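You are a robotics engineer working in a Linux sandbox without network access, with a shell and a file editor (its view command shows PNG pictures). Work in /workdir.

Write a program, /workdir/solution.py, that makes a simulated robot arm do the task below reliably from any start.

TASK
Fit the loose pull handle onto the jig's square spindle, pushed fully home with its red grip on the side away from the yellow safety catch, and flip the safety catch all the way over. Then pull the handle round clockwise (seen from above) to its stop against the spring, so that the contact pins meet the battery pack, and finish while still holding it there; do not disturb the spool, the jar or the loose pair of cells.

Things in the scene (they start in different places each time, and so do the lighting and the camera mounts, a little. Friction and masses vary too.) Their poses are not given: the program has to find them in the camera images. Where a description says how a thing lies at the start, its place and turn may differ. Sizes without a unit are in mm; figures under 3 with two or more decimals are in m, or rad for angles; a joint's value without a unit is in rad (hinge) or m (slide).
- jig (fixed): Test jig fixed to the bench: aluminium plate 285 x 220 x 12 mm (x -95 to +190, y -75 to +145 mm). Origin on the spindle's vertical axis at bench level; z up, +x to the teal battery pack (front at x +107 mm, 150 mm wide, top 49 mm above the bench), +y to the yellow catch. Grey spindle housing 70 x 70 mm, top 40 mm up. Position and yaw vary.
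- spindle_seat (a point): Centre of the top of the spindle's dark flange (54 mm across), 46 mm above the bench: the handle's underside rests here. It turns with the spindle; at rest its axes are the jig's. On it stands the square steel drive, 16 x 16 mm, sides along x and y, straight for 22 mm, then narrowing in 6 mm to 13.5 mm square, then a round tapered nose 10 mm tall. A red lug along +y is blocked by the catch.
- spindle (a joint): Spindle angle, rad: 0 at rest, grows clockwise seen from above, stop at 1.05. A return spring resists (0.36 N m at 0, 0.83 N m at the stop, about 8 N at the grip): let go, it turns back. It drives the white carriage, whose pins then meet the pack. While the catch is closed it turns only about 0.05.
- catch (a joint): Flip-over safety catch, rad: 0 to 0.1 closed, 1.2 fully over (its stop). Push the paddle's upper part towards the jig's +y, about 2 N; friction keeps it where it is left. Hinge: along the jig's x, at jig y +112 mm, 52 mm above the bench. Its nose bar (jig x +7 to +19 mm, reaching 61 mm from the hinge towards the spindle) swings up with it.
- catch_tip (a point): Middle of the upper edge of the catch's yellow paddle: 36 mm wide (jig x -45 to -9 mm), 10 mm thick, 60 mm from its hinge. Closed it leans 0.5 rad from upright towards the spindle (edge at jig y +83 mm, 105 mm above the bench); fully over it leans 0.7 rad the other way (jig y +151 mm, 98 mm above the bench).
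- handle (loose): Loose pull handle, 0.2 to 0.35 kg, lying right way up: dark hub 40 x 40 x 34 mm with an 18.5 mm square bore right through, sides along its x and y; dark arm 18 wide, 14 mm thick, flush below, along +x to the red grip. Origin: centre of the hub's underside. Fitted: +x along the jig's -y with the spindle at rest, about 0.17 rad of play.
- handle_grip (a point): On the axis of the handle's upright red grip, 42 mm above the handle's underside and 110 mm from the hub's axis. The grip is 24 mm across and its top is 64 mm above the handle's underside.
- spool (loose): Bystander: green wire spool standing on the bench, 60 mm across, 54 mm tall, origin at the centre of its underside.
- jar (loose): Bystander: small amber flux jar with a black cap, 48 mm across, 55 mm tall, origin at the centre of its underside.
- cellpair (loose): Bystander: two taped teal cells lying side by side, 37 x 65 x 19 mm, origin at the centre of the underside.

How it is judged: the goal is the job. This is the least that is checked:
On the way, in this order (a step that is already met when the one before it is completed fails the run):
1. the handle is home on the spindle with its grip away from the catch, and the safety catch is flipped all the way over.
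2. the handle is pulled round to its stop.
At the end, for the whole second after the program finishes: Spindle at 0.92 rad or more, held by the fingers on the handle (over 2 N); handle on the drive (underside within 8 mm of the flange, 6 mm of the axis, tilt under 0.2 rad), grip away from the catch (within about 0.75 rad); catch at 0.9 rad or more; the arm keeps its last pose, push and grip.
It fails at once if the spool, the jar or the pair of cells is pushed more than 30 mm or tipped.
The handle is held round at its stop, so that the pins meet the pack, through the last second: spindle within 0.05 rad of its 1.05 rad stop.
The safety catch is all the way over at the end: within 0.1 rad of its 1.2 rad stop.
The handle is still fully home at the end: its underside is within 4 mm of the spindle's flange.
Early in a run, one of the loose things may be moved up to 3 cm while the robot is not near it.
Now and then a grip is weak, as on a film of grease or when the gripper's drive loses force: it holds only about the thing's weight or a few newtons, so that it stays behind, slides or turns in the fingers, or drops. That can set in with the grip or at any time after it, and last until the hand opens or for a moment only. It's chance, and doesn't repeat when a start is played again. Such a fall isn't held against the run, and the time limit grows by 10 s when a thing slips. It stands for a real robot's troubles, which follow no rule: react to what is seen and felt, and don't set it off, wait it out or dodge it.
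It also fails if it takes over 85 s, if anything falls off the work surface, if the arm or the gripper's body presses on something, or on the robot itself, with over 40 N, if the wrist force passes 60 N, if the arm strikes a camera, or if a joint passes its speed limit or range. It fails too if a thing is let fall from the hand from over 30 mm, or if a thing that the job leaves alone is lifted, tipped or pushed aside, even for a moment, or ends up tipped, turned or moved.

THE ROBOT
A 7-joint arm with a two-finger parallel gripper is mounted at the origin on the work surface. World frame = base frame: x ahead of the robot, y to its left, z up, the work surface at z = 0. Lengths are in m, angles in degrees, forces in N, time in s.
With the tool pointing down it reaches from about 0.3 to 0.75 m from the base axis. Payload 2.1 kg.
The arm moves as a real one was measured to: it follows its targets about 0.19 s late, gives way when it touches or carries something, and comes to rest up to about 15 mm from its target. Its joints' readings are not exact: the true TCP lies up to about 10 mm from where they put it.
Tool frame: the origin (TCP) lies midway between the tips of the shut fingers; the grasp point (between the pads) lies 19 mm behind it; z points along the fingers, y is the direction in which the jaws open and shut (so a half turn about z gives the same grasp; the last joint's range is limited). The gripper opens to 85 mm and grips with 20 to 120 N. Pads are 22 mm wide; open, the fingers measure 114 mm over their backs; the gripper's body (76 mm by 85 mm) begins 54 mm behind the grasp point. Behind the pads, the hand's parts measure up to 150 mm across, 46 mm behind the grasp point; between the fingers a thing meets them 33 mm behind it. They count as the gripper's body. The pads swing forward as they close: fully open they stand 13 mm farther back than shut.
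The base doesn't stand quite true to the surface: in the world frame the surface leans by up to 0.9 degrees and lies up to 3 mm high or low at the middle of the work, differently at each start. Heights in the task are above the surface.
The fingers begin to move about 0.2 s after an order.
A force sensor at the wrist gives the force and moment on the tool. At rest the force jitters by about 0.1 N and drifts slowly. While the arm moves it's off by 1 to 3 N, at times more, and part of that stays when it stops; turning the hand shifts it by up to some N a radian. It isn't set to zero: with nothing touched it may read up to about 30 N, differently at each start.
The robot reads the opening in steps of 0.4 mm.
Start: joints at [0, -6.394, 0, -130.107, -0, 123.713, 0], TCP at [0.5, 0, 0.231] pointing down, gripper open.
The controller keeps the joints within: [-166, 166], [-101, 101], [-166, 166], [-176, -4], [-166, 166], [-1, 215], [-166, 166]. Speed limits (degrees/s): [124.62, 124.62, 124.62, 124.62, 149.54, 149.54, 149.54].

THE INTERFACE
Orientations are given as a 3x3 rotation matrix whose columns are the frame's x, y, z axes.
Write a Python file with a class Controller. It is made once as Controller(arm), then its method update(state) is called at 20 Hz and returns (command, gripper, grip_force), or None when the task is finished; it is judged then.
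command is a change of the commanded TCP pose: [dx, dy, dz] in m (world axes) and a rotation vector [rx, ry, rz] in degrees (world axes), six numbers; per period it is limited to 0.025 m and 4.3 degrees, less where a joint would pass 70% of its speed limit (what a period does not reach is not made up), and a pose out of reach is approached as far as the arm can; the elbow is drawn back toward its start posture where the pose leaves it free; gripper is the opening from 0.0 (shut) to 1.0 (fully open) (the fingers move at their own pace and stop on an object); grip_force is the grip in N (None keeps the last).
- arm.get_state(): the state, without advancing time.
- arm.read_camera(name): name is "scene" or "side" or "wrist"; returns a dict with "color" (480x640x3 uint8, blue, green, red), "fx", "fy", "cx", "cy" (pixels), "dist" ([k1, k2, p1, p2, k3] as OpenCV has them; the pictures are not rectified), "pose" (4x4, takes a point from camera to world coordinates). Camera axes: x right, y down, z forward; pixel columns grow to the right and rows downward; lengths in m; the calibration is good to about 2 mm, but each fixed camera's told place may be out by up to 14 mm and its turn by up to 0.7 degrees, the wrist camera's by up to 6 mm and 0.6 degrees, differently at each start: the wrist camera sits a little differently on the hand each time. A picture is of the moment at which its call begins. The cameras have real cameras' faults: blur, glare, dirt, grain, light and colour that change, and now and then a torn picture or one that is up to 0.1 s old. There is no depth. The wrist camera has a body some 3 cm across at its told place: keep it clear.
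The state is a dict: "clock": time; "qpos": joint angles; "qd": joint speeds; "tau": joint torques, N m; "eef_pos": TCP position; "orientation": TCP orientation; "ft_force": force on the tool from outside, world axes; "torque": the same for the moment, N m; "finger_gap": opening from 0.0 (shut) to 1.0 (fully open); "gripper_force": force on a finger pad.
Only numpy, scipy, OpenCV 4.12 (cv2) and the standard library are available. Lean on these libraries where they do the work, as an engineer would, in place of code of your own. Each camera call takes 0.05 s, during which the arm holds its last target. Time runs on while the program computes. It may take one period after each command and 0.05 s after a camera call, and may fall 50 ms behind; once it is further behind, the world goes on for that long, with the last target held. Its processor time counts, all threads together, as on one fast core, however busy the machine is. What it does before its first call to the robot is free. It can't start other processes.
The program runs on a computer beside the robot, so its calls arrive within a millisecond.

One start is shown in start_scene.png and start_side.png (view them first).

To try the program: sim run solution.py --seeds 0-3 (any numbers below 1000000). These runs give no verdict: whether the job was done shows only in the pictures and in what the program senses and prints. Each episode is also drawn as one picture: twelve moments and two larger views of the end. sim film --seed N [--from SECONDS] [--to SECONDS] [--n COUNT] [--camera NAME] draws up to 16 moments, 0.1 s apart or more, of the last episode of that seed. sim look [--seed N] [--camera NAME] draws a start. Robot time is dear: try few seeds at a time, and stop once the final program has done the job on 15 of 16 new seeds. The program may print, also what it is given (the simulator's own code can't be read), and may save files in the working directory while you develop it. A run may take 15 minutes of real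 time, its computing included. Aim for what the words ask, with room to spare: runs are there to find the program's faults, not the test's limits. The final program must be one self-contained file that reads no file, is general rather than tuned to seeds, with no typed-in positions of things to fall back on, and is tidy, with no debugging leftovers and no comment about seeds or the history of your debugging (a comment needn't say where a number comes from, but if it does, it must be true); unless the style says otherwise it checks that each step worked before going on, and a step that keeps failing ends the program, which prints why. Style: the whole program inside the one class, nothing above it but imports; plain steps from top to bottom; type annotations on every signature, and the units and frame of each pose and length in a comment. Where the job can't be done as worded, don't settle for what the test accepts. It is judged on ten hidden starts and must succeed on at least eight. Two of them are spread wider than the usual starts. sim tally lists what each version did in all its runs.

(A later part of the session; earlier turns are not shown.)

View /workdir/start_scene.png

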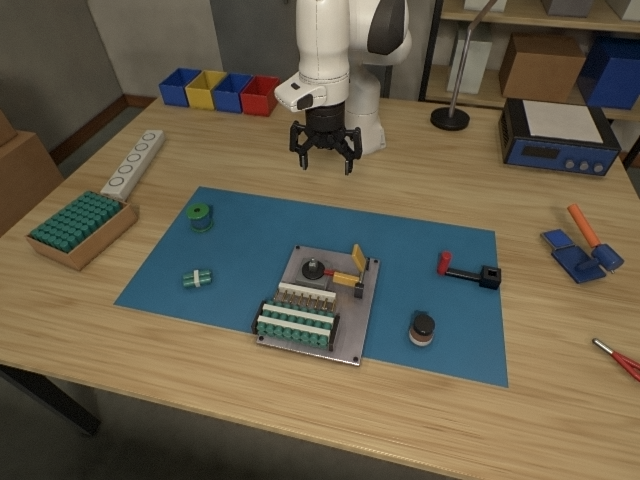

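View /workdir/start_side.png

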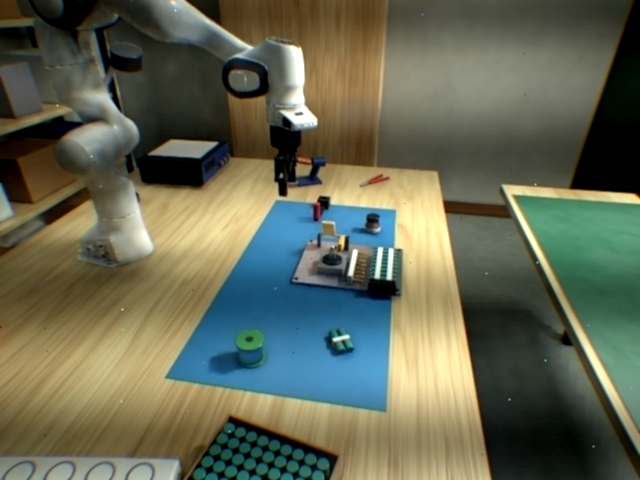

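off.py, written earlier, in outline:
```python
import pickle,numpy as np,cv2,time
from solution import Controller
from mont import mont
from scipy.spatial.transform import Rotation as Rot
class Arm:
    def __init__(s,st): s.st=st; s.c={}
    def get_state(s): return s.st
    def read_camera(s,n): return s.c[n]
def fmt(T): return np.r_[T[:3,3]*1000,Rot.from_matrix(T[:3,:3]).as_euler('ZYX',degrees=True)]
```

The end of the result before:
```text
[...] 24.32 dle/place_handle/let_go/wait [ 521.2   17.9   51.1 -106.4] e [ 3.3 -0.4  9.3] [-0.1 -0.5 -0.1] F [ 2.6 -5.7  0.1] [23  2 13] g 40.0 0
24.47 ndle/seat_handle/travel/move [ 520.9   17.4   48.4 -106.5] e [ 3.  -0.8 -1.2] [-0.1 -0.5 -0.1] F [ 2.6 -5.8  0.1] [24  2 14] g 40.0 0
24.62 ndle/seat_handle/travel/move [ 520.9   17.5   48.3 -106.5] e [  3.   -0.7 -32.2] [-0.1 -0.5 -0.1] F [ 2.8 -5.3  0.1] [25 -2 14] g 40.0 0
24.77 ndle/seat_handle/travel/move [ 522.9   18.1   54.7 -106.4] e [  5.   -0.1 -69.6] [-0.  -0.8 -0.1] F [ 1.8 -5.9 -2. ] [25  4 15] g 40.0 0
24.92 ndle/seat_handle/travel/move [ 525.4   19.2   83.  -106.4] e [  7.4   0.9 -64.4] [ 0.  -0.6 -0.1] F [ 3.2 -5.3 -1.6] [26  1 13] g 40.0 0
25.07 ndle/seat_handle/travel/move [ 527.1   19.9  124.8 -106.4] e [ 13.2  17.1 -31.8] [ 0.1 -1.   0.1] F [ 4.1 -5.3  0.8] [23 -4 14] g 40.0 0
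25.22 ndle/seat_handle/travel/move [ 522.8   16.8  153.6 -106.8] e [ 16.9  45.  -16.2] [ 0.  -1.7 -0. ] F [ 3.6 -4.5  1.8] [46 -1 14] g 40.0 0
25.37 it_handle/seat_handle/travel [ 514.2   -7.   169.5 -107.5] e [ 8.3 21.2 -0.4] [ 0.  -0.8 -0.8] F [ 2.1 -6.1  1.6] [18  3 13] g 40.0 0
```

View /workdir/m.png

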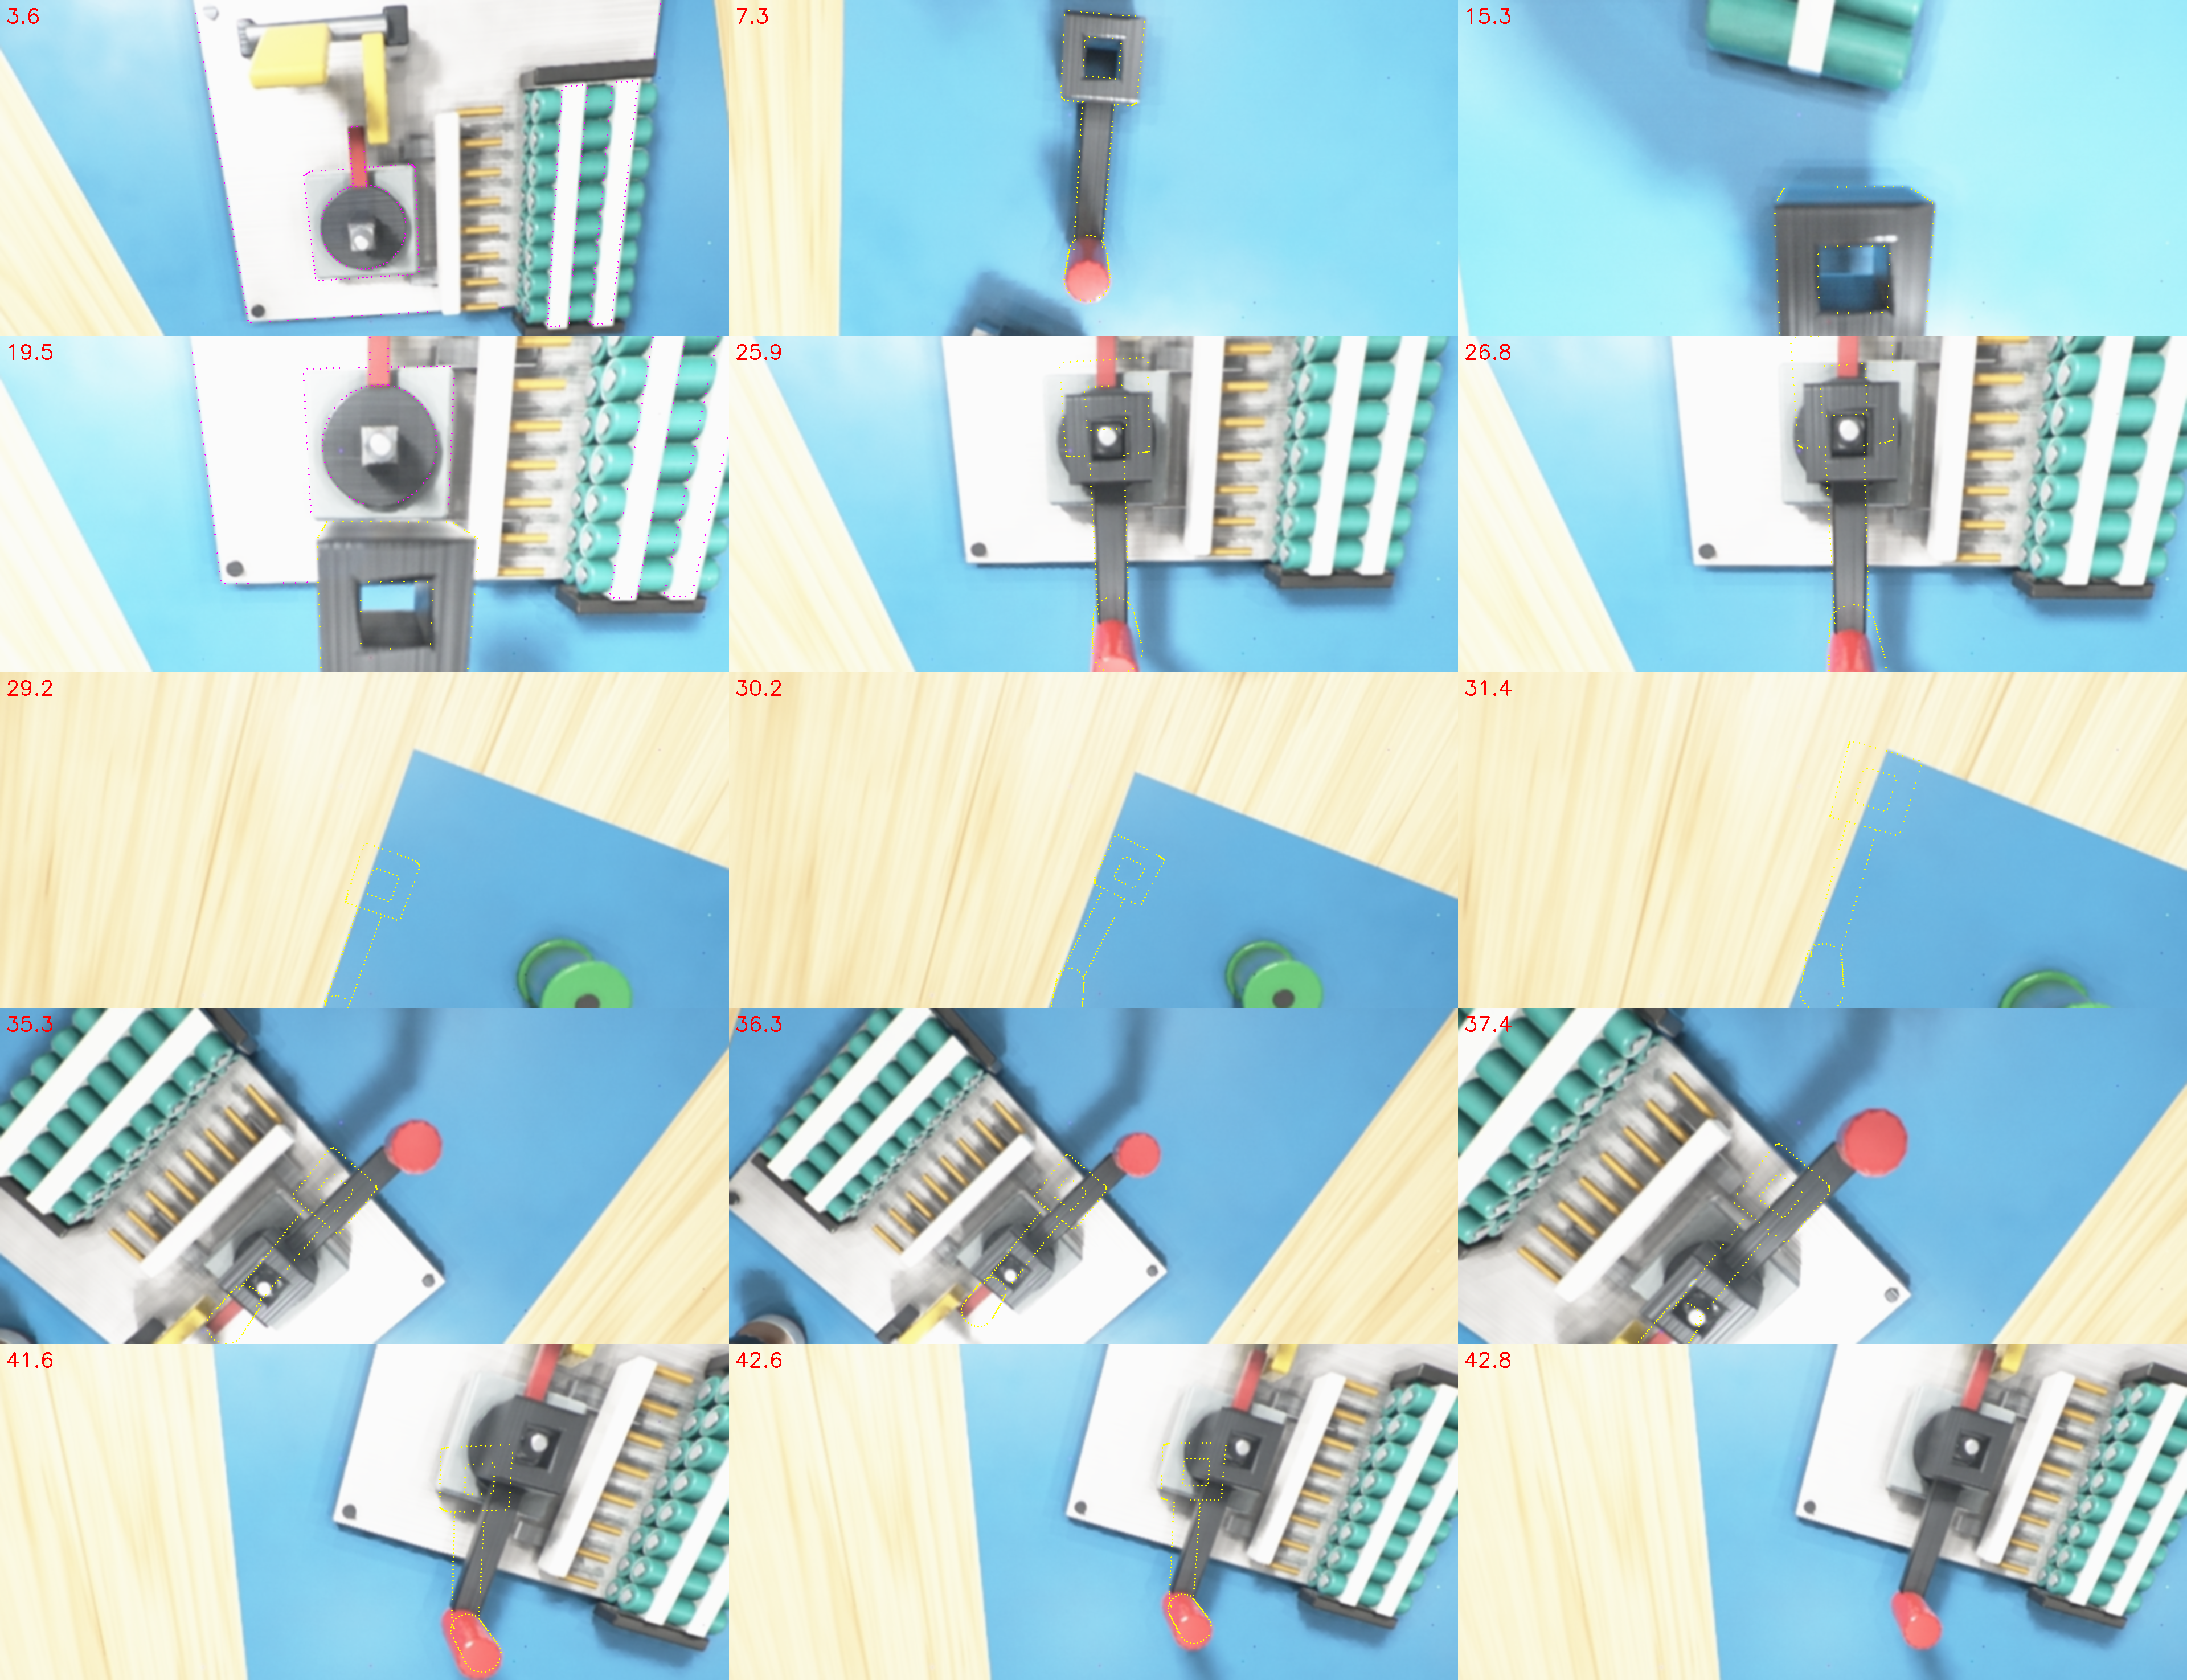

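```bash
cd /workdir; cat > zoom.py <<'E'
import sys,glob
from off import *
f=glob.glob('data/run_%s_*.pkl'%sys.argv[1])[0];log,pics,fits=pickle.load(open(f,'rb'));C=Controller(Arm(log[0][0]))
ims=[]
for t in map(float,sys.argv[2:]):
    i=int(np.argmin([abs(p['t']-t)+9*(p['cam']!='wrist') for p in pics]))
    ims.append(draw(C,pics[i],[(r[0],parts,(255,0,255) if len(parts)>6 else (0,255,255)) for j,parts,g,r in fits if j==i],3)[:,450:1850])
mont(ims,'m.png',2)
E
python3 zoom.py 1 3.4 7.1 15.1 19.3
```

View /workdir/m.png

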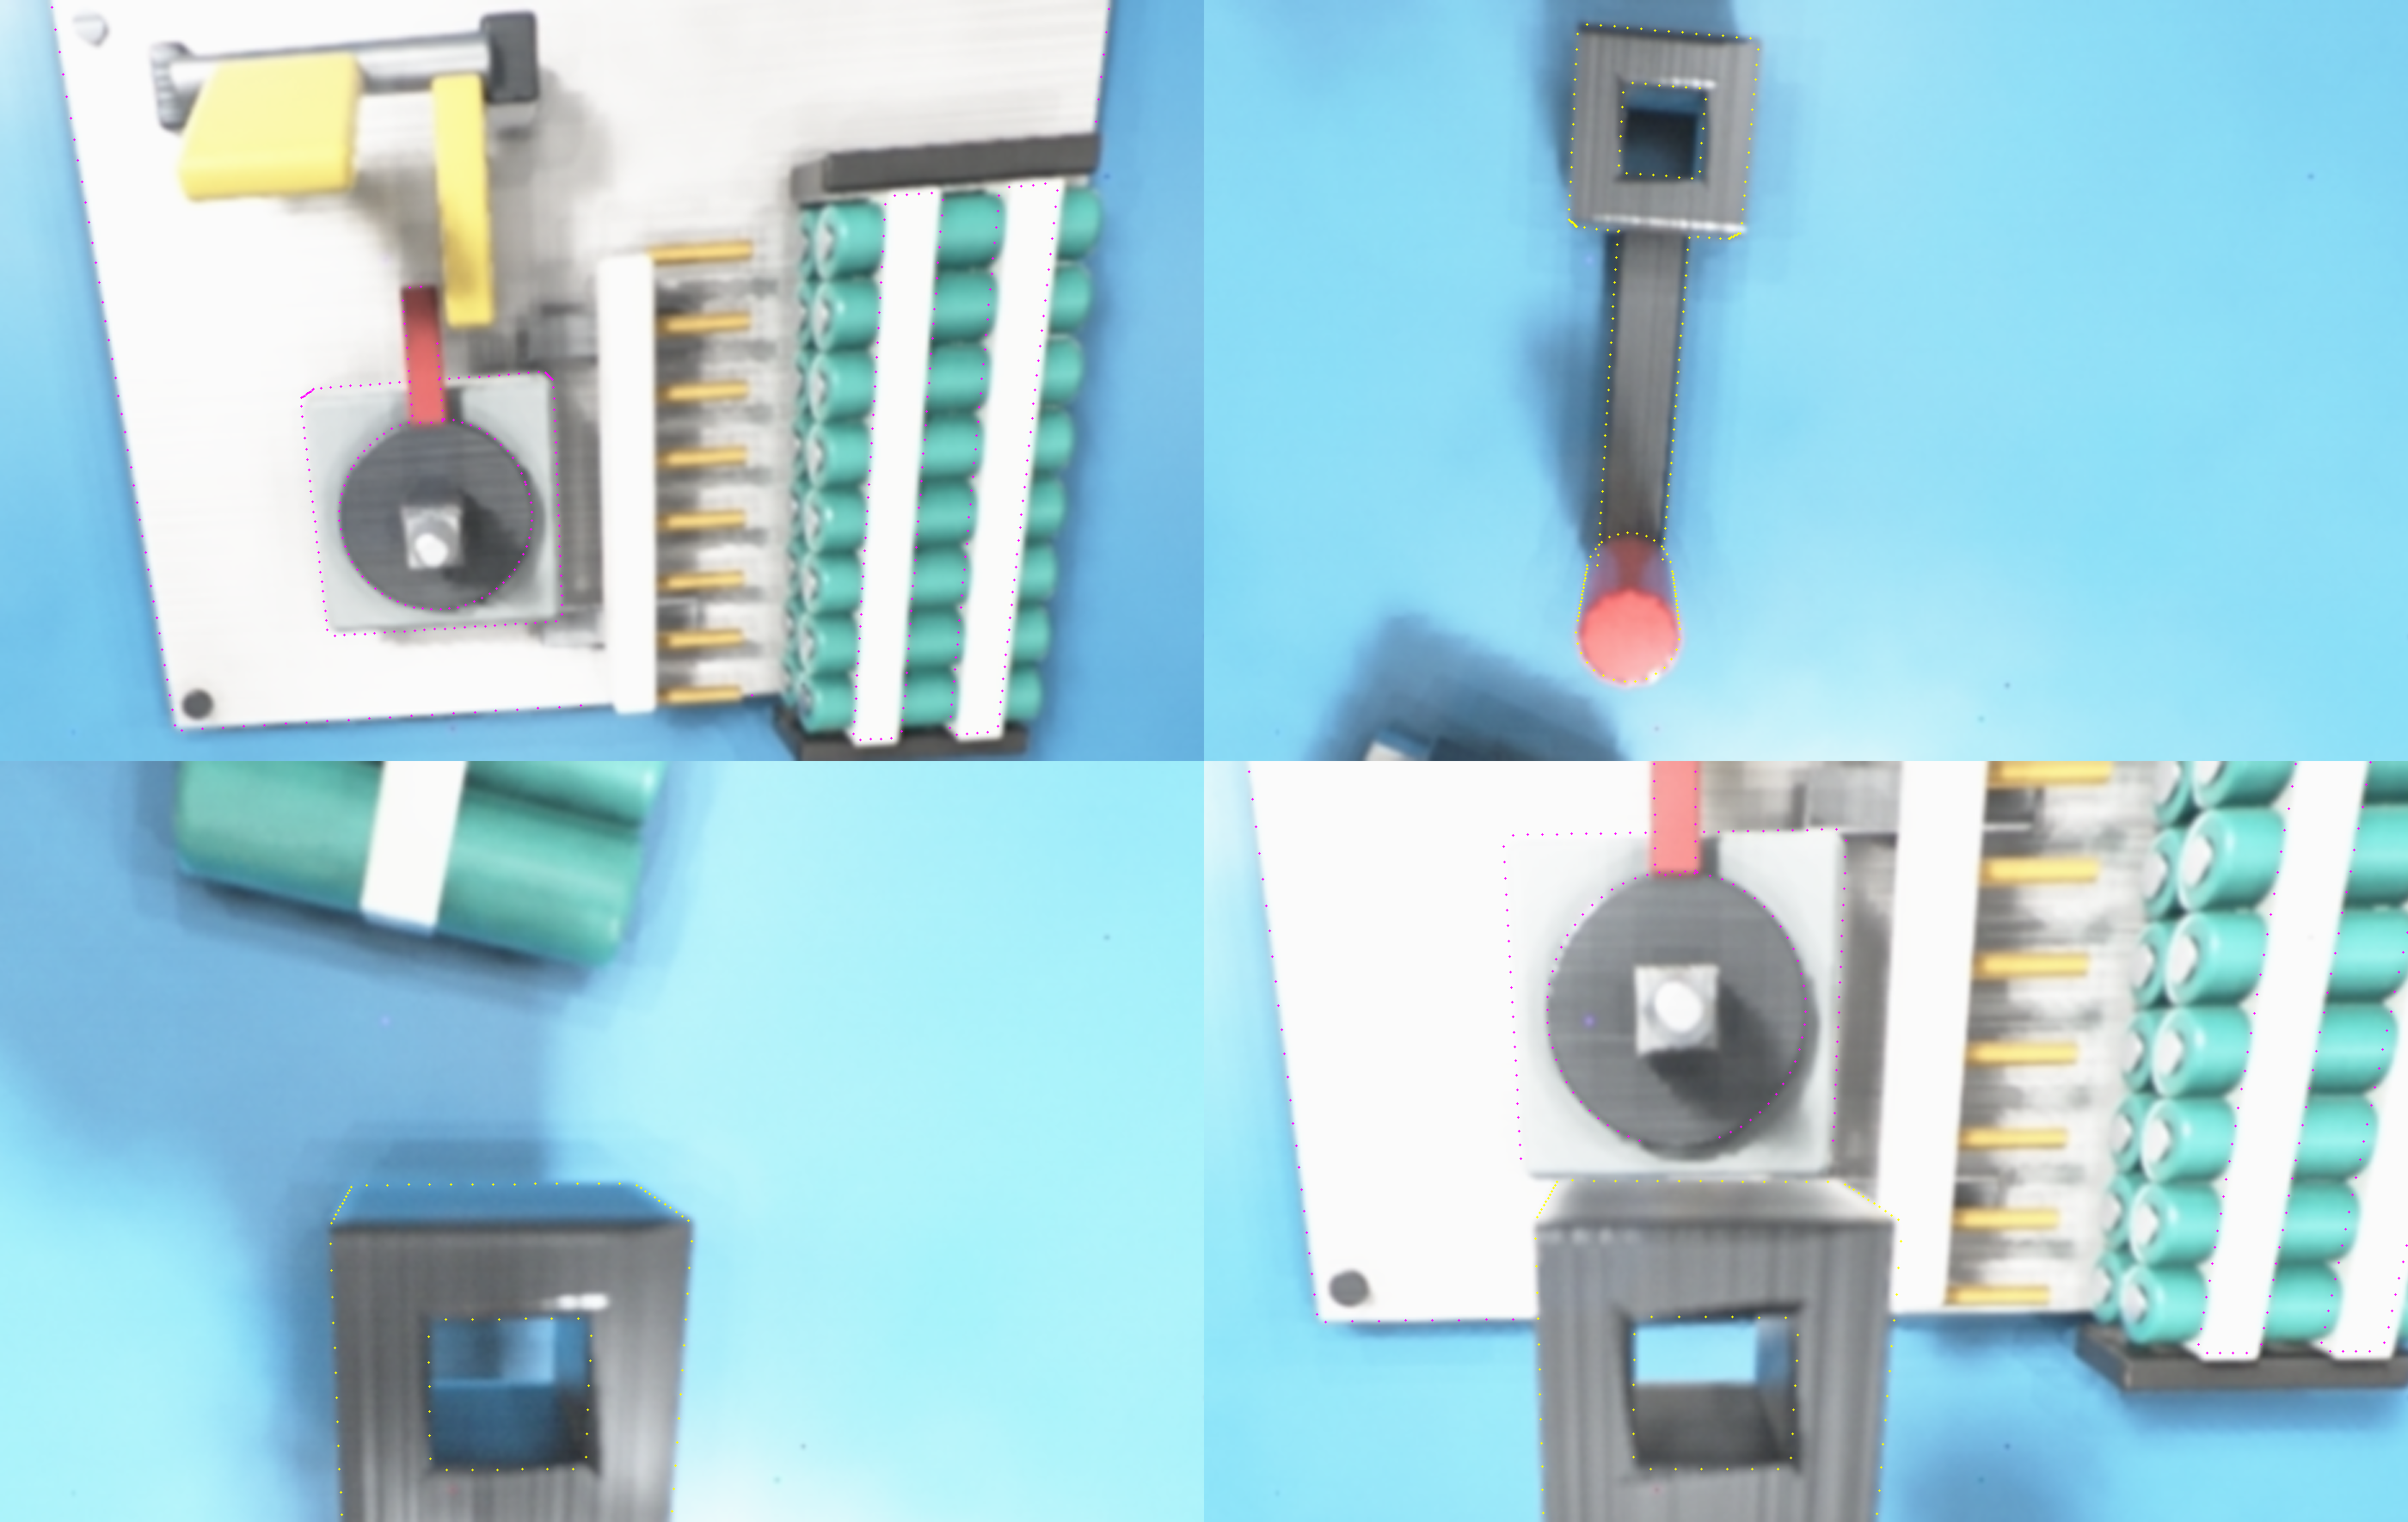

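```bash
cd /workdir; cat > ident.py <<'E'
import pickle,glob,numpy as np
from scipy.optimize import nnls
from scipy.spatial.transform import Rotation as Rot
np.set_printoptions(precision=2,suppress=True,linewidth=170)
log,_,_=pickle.load(open(glob.glob('data/run_1_*')[0],'rb'));log=log[:-1]
p=np.array([l[0]['eef_pos'] for l in log]);u=np.array([l[2][0][:3] for l in log]);t=np.array([l[0]['clock'] for l in log])
A=[];b=[]
for i in range(12,len(p)):
    if t[i]-t[i-12]<.63:
        for a in range(3): A.append(u[i-12:i,a][::-1]);b.append(p[i,a]-p[i-1,a])
h=np.linalg.lstsq(np.array(A),np.array(b),rcond=None)[0];print(h,h.sum(),np.cumsum(h))
# joint-space: commanded vs actual
def fk(q):
    a=[0,0,0,.0825,-.0825,0,.088];d=[.333,0,.316,0,.384,0,0];al=np.radians([0,-90,90,90,-90,90,90]);T=np.eye(4);Z=[];O=[]
    for i in range(7):
        X=np.eye(4);X[:3,:3]=Rot.from_euler('x',al[i]).as_matrix();X[0,3]=a[i];W=np.eye(4);W[:3,:3]=Rot.from_euler('z',q[i]).as_matrix();W[2,3]=d[i];T=T@X@W;Z.append(T[:3,2]);O.append(T[:3,3])
    return T,np.array(Z),np.array(O)
c=p[0]+np.vstack([[0,0,0],np.cumsum(u,0)])[:-1];R=[Rot.from_matrix(log[0][0]['orientation'])]
for l in log[:-1]: R.append(Rot.from_rotvec(l[2][0][3:],degrees=True)*R[-1])
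for i in range(4,len(p)):
    if 8.5<t[i]<15.5 and i%3==0:
        st=log[i][0];T,Z,O=fk(np.radians(st['qpos']));J=np.vstack([np.cross(Z,p[i]-O).T,Z.T])
        e=np.r_[c[i-3]-p[i],(R[i-3]*Rot.from_matrix(st['orientation']).inv()).as_rotvec()]
        print('%.2f'%t[i],e[:3]*1000,np.degrees(np.linalg.pinv(J)@e),st['qd'].round(1))
E
python3 ident.py
```

```text
[-0.06  0.04  0.1   0.15  0.25  0.23  0.12  0.18  0.01 -0.03  0.13 -0.15] 0.973606740766034 [-0.06 -0.02  0.08  0.24  0.48  0.72  0.84  1.02  1.02  0.99  1.13  0.97]
8.52 [ 9.85 -0.07 -8.49] [-0.39  1.81  0.45  1.46  0.61  1.18 -0.69] [ 0.1 12.6 -0.1 -0.1  0.  12.9 -0.2]
8.67 [ 9.2   0.19 -4.7 ] [-0.45  1.3   0.51  1.21  0.68  1.   -0.65] [-0.   9.7 -0.   0.   0.7  9.1 -0.1]
8.82 [8.53 0.21 0.74] [-0.47  0.58  0.54  0.89  0.68  0.68 -0.65] [ 0.1  2.9  0.1 -0.1  1.1  3.   0.1]
8.97 [7.06 0.41 1.54] [-0.47  0.31  0.52  0.55  0.63  0.69 -0.65] [-0.   0.1  0.2 -0.2  1.2  1.2  0. ]
9.12 [5.63 0.4  2.08] [-0.45  0.07  0.48  0.22  0.57  0.74 -0.65] [ 0.1  0.   0.  -0.   0.9  0.4 -0.1]
9.27 [4.29 0.25 2.79] [-0.45 -0.18  0.44 -0.1   0.5   0.79 -0.65] [ 0.2  0.1 -0.1 -0.   0.4  0.  -0.1]
9.42 [2.98 0.24 3.52] [-0.45 -0.44  0.42 -0.42  0.46  0.85 -0.67] [ 0.5 -0.  -0.7  0.1  0.2  0.  -0. ]
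9.57 [1.75 0.48 4.27] [-0.46 -0.69  0.42 -0.75  0.44  0.9  -0.71] [ 0.8 -0.  -0.8 -0.   0.1 -0.2  0. ]
9.72 [0.54 0.81 5.02] [-0.48 -0.95  0.43 -1.07  0.44  0.95 -0.74] [ 0.6  0.1 -0.8 -0.1  0.1  0.  -0.3]
9.87 [-0.69  1.16  5.68] [-0.5  -1.2   0.44 -1.39  0.45  1.   -0.76] [ 0.6 -0.1 -0.7  0.1  0.3  0.1 -0.6]
10.02 [-2.12  1.62  5.88] [-0.51 -1.41  0.45 -1.72  0.45  1.05 -0.76] [ 0.5 -0.5 -0.6 -0.1  0.4  0.1 -0.4]
10.17 [-3.31  1.99  5.81] [-0.51 -1.55  0.45 -1.97  0.46  1.1  -0.76] [ 0.5 -0.9 -0.5 -0.9  0.5 -0.1 -0.4]
10.32 [-3.58  2.07  5.82] [-0.51 -1.6   0.45 -2.06  0.47  1.15 -0.76] [ 0.5 -0.9 -0.5 -1.7  0.5 -0.  -0.3]
10.47 [-3.11  1.89  4.14] [-0.51 -1.39  0.44 -2.    0.46  1.38 -0.75] [ 0.4  0.  -0.5 -2.3  0.4  2.  -0.2]
10.62 [-2.12  1.61  3.3 ] [-0.5  -1.17  0.44 -1.76  0.45  1.41 -0.75] [ 0.4 -0.1 -0.4 -2.6  0.4  2.4 -0.3]
10.77 [-0.95  1.28  2.12] [-0.5  -0.87  0.44 -1.44  0.45  1.41 -0.75] [ 0.4  0.1 -0.5 -1.9  0.3  2.2 -0.2]
10.92 [0.31 0.95 0.38] [-0.48 -0.49  0.43 -1.08  0.44  1.43 -0.75] [ 0.4 -0.1 -0.4 -1.5  0.3  1.6 -0.2]
11.07 [ 1.67  0.59 -1.73] [-0.47 -0.05  0.43 -0.67  0.44  1.45 -0.75] [ 0.4  0.1 -0.4 -0.7  0.3  1.2 -0.2]
11.22 [ 2.79  0.26 -3.35] [-0.46  0.3   0.42 -0.31  0.43  1.44 -0.75] [ 0.3  1.5 -0.3 -0.   0.3  1.5 -0.1]
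11.37 [ 4.19 -0.18 -3.54] [-0.46  0.53  0.42  0.07  0.42  1.3  -0.75] [ 0.3  2.2 -0.3 -0.   0.3  2.  -0.2]
11.52 [ 5.78 -0.67 -3.13] [-0.45  0.72  0.42  0.48  0.41  1.1  -0.75] [ 0.3  2.3 -0.4  0.1  0.2  2.1 -0.1]
11.67 [ 7.44 -1.17 -2.89] [-0.44  0.93  0.42  0.9   0.4   0.91 -0.75] [ 0.3  2.1 -0.3 -0.1  0.1  1.8 -0.1]
11.82 [ 7.99 -1.32 -1.45] [-0.44  0.91  0.42  1.17  0.4   0.52 -0.74] [ 0.1  0.3 -0.2  2.5 -0.   0.2 -0.1]
11.97 [ 5.6  -0.56  4.17] [-0.45  0.16  0.45  0.95  0.43 -0.45 -0.77] [ 0.3 -0.  -0.4  2.2  0.3  0.1 -0.1]
12.12 [ 4.96 -0.35  0.99] [-0.44  0.54  0.44  1.14  0.42 -0.49 -0.77] [ 0.2 -0.  -0.4  0.1  0.2  0.1 -0. ]
12.27 [ 4.39 -0.17  1.56] [-0.45  0.52  0.45  1.26  0.44 -0.87 -0.79] [ 0.2 -0.  -0.4  0.1  0.1  0.   0.1]
12.42 [3.57 0.08 1.93] [-0.46  0.49  0.46  1.35  0.45 -1.25 -0.8 ] [ 0.  -0.2 -0.2  0.1  0.1 -0.  -0.1]
12.57 [3.11 0.27 2.24] [-0.46  0.46  0.47  1.4   0.46 -1.48 -0.81] [ 0.1 -0.1 -0.2  0.5  0.2 -1.6 -0.2]
12.72 [2.96 0.34 2.4 ] [-0.46  0.44  0.47  1.4   0.46 -1.52 -0.81] [ 0.2 -0.  -0.1  0.9  0.2 -2.2 -0.1]
12.87 [2.84 0.4  2.47] [-0.46  0.42  0.47  1.37  0.47 -1.52 -0.81] [ 0.2  0.2 -0.1  0.6  0.2 -1.6 -0.2]
13.02 [2.72 0.43 2.54] [-0.46  0.39  0.47  1.33  0.47 -1.51 -0.81] [ 0.   0.  -0.1  0.1  0.1 -0.7 -0.2]
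13.17 [2.75 0.4  2.47] [-0.46  0.4   0.46  1.31  0.47 -1.46 -0.8 ] [ 0.1 -0.  -0.2  0.   0.1 -0.1  0. ]
13.32 [2.5  0.39 1.83] [-0.45  0.42  0.45  1.24  0.45 -1.34 -0.8 ] [ 0.2  0.2 -0.  -0.   0.3 -0.7 -0.2]
13.47 [2.67 0.34 2.02] [-0.46  0.41  0.45  1.24  0.46 -1.32 -0.79] [ 0.   0.1 -0.2 -0.1  0.1  0.2  0.3]
13.62 [2.64 0.34 2.  ] [-0.46  0.41  0.45  1.23  0.46 -1.31 -0.8 ] [ 0.1  0.  -0.1  0.3  0.1 -0.4 -0.2]
13.77 [ 2.56  0.37 10.32] [-0.47 -0.6   0.47  0.86  0.48 -1.8  -0.8 ] [ 0.1 -0.1 -0.1  1.8  0.3 -3.8 -0.2]
13.92 [ 2.06  0.55 16.01] [-0.48 -1.38  0.48  0.42  0.49 -1.95 -0.81] [-0.1 -3.2  0.1  1.3  0.1 -4.6 -0.3]
14.07 [ 0.99  0.94 16.84] [-0.48 -1.61  0.48  0.13  0.51 -1.88 -0.81] [-0.  -5.9  0.1  0.   0.2 -4.9 -0. ]
14.22 [-0.45  1.34 14.79] [-0.48 -1.56  0.47 -0.13  0.52 -1.6  -0.83] [ 0.1 -5.1  0.  -0.   0.3 -3.9 -0.2]
14.37 [-1.95  1.72 12.42] [-0.48 -1.5   0.46 -0.43  0.53 -1.29 -0.83] [ 0.  -2.7 -0.  -0.1  0.1 -2.2 -0.1]
14.52 [-3.32  2.06 11.19] [-0.49 -1.57  0.46 -0.76  0.53 -1.06 -0.84] [-0.  -0.2 -0.1 -0.1 -0.   0.  -0.1]
14.67 [-4.28  2.36 10.57] [-0.5  -1.67  0.46 -1.06  0.54 -0.83 -0.83] [-0.  -0.  -0.1 -0.4  0.2 -0.1 -0.1]
14.82 [-4.35  2.39 10.38] [-0.5  -1.74  0.46 -1.25  0.53 -0.58 -0.82] [-0.   0.1 -0.1 -1.3  0.1 -0.1 -0.2]
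14.97 [-3.82  2.25 10.69] [-0.5  -1.81  0.45 -1.37  0.53 -0.33 -0.82] [ 0.1  0.1 -0.1 -1.3  0.1  0.  -0.1]
15.12 [-3.2   2.05 11.1 ] [-0.49 -1.88  0.45 -1.48  0.53 -0.08 -0.81] [-0.  -0.   0.  -0.7  0.2  0.2 -0. ]
15.42 [-2.68  1.87 11.27] [-0.49 -1.93  0.45 -1.59  0.52  0.18 -0.8 ] [ 0.  -0.9 -0.  -0.1  0.2 -0.1 -0. ]
```

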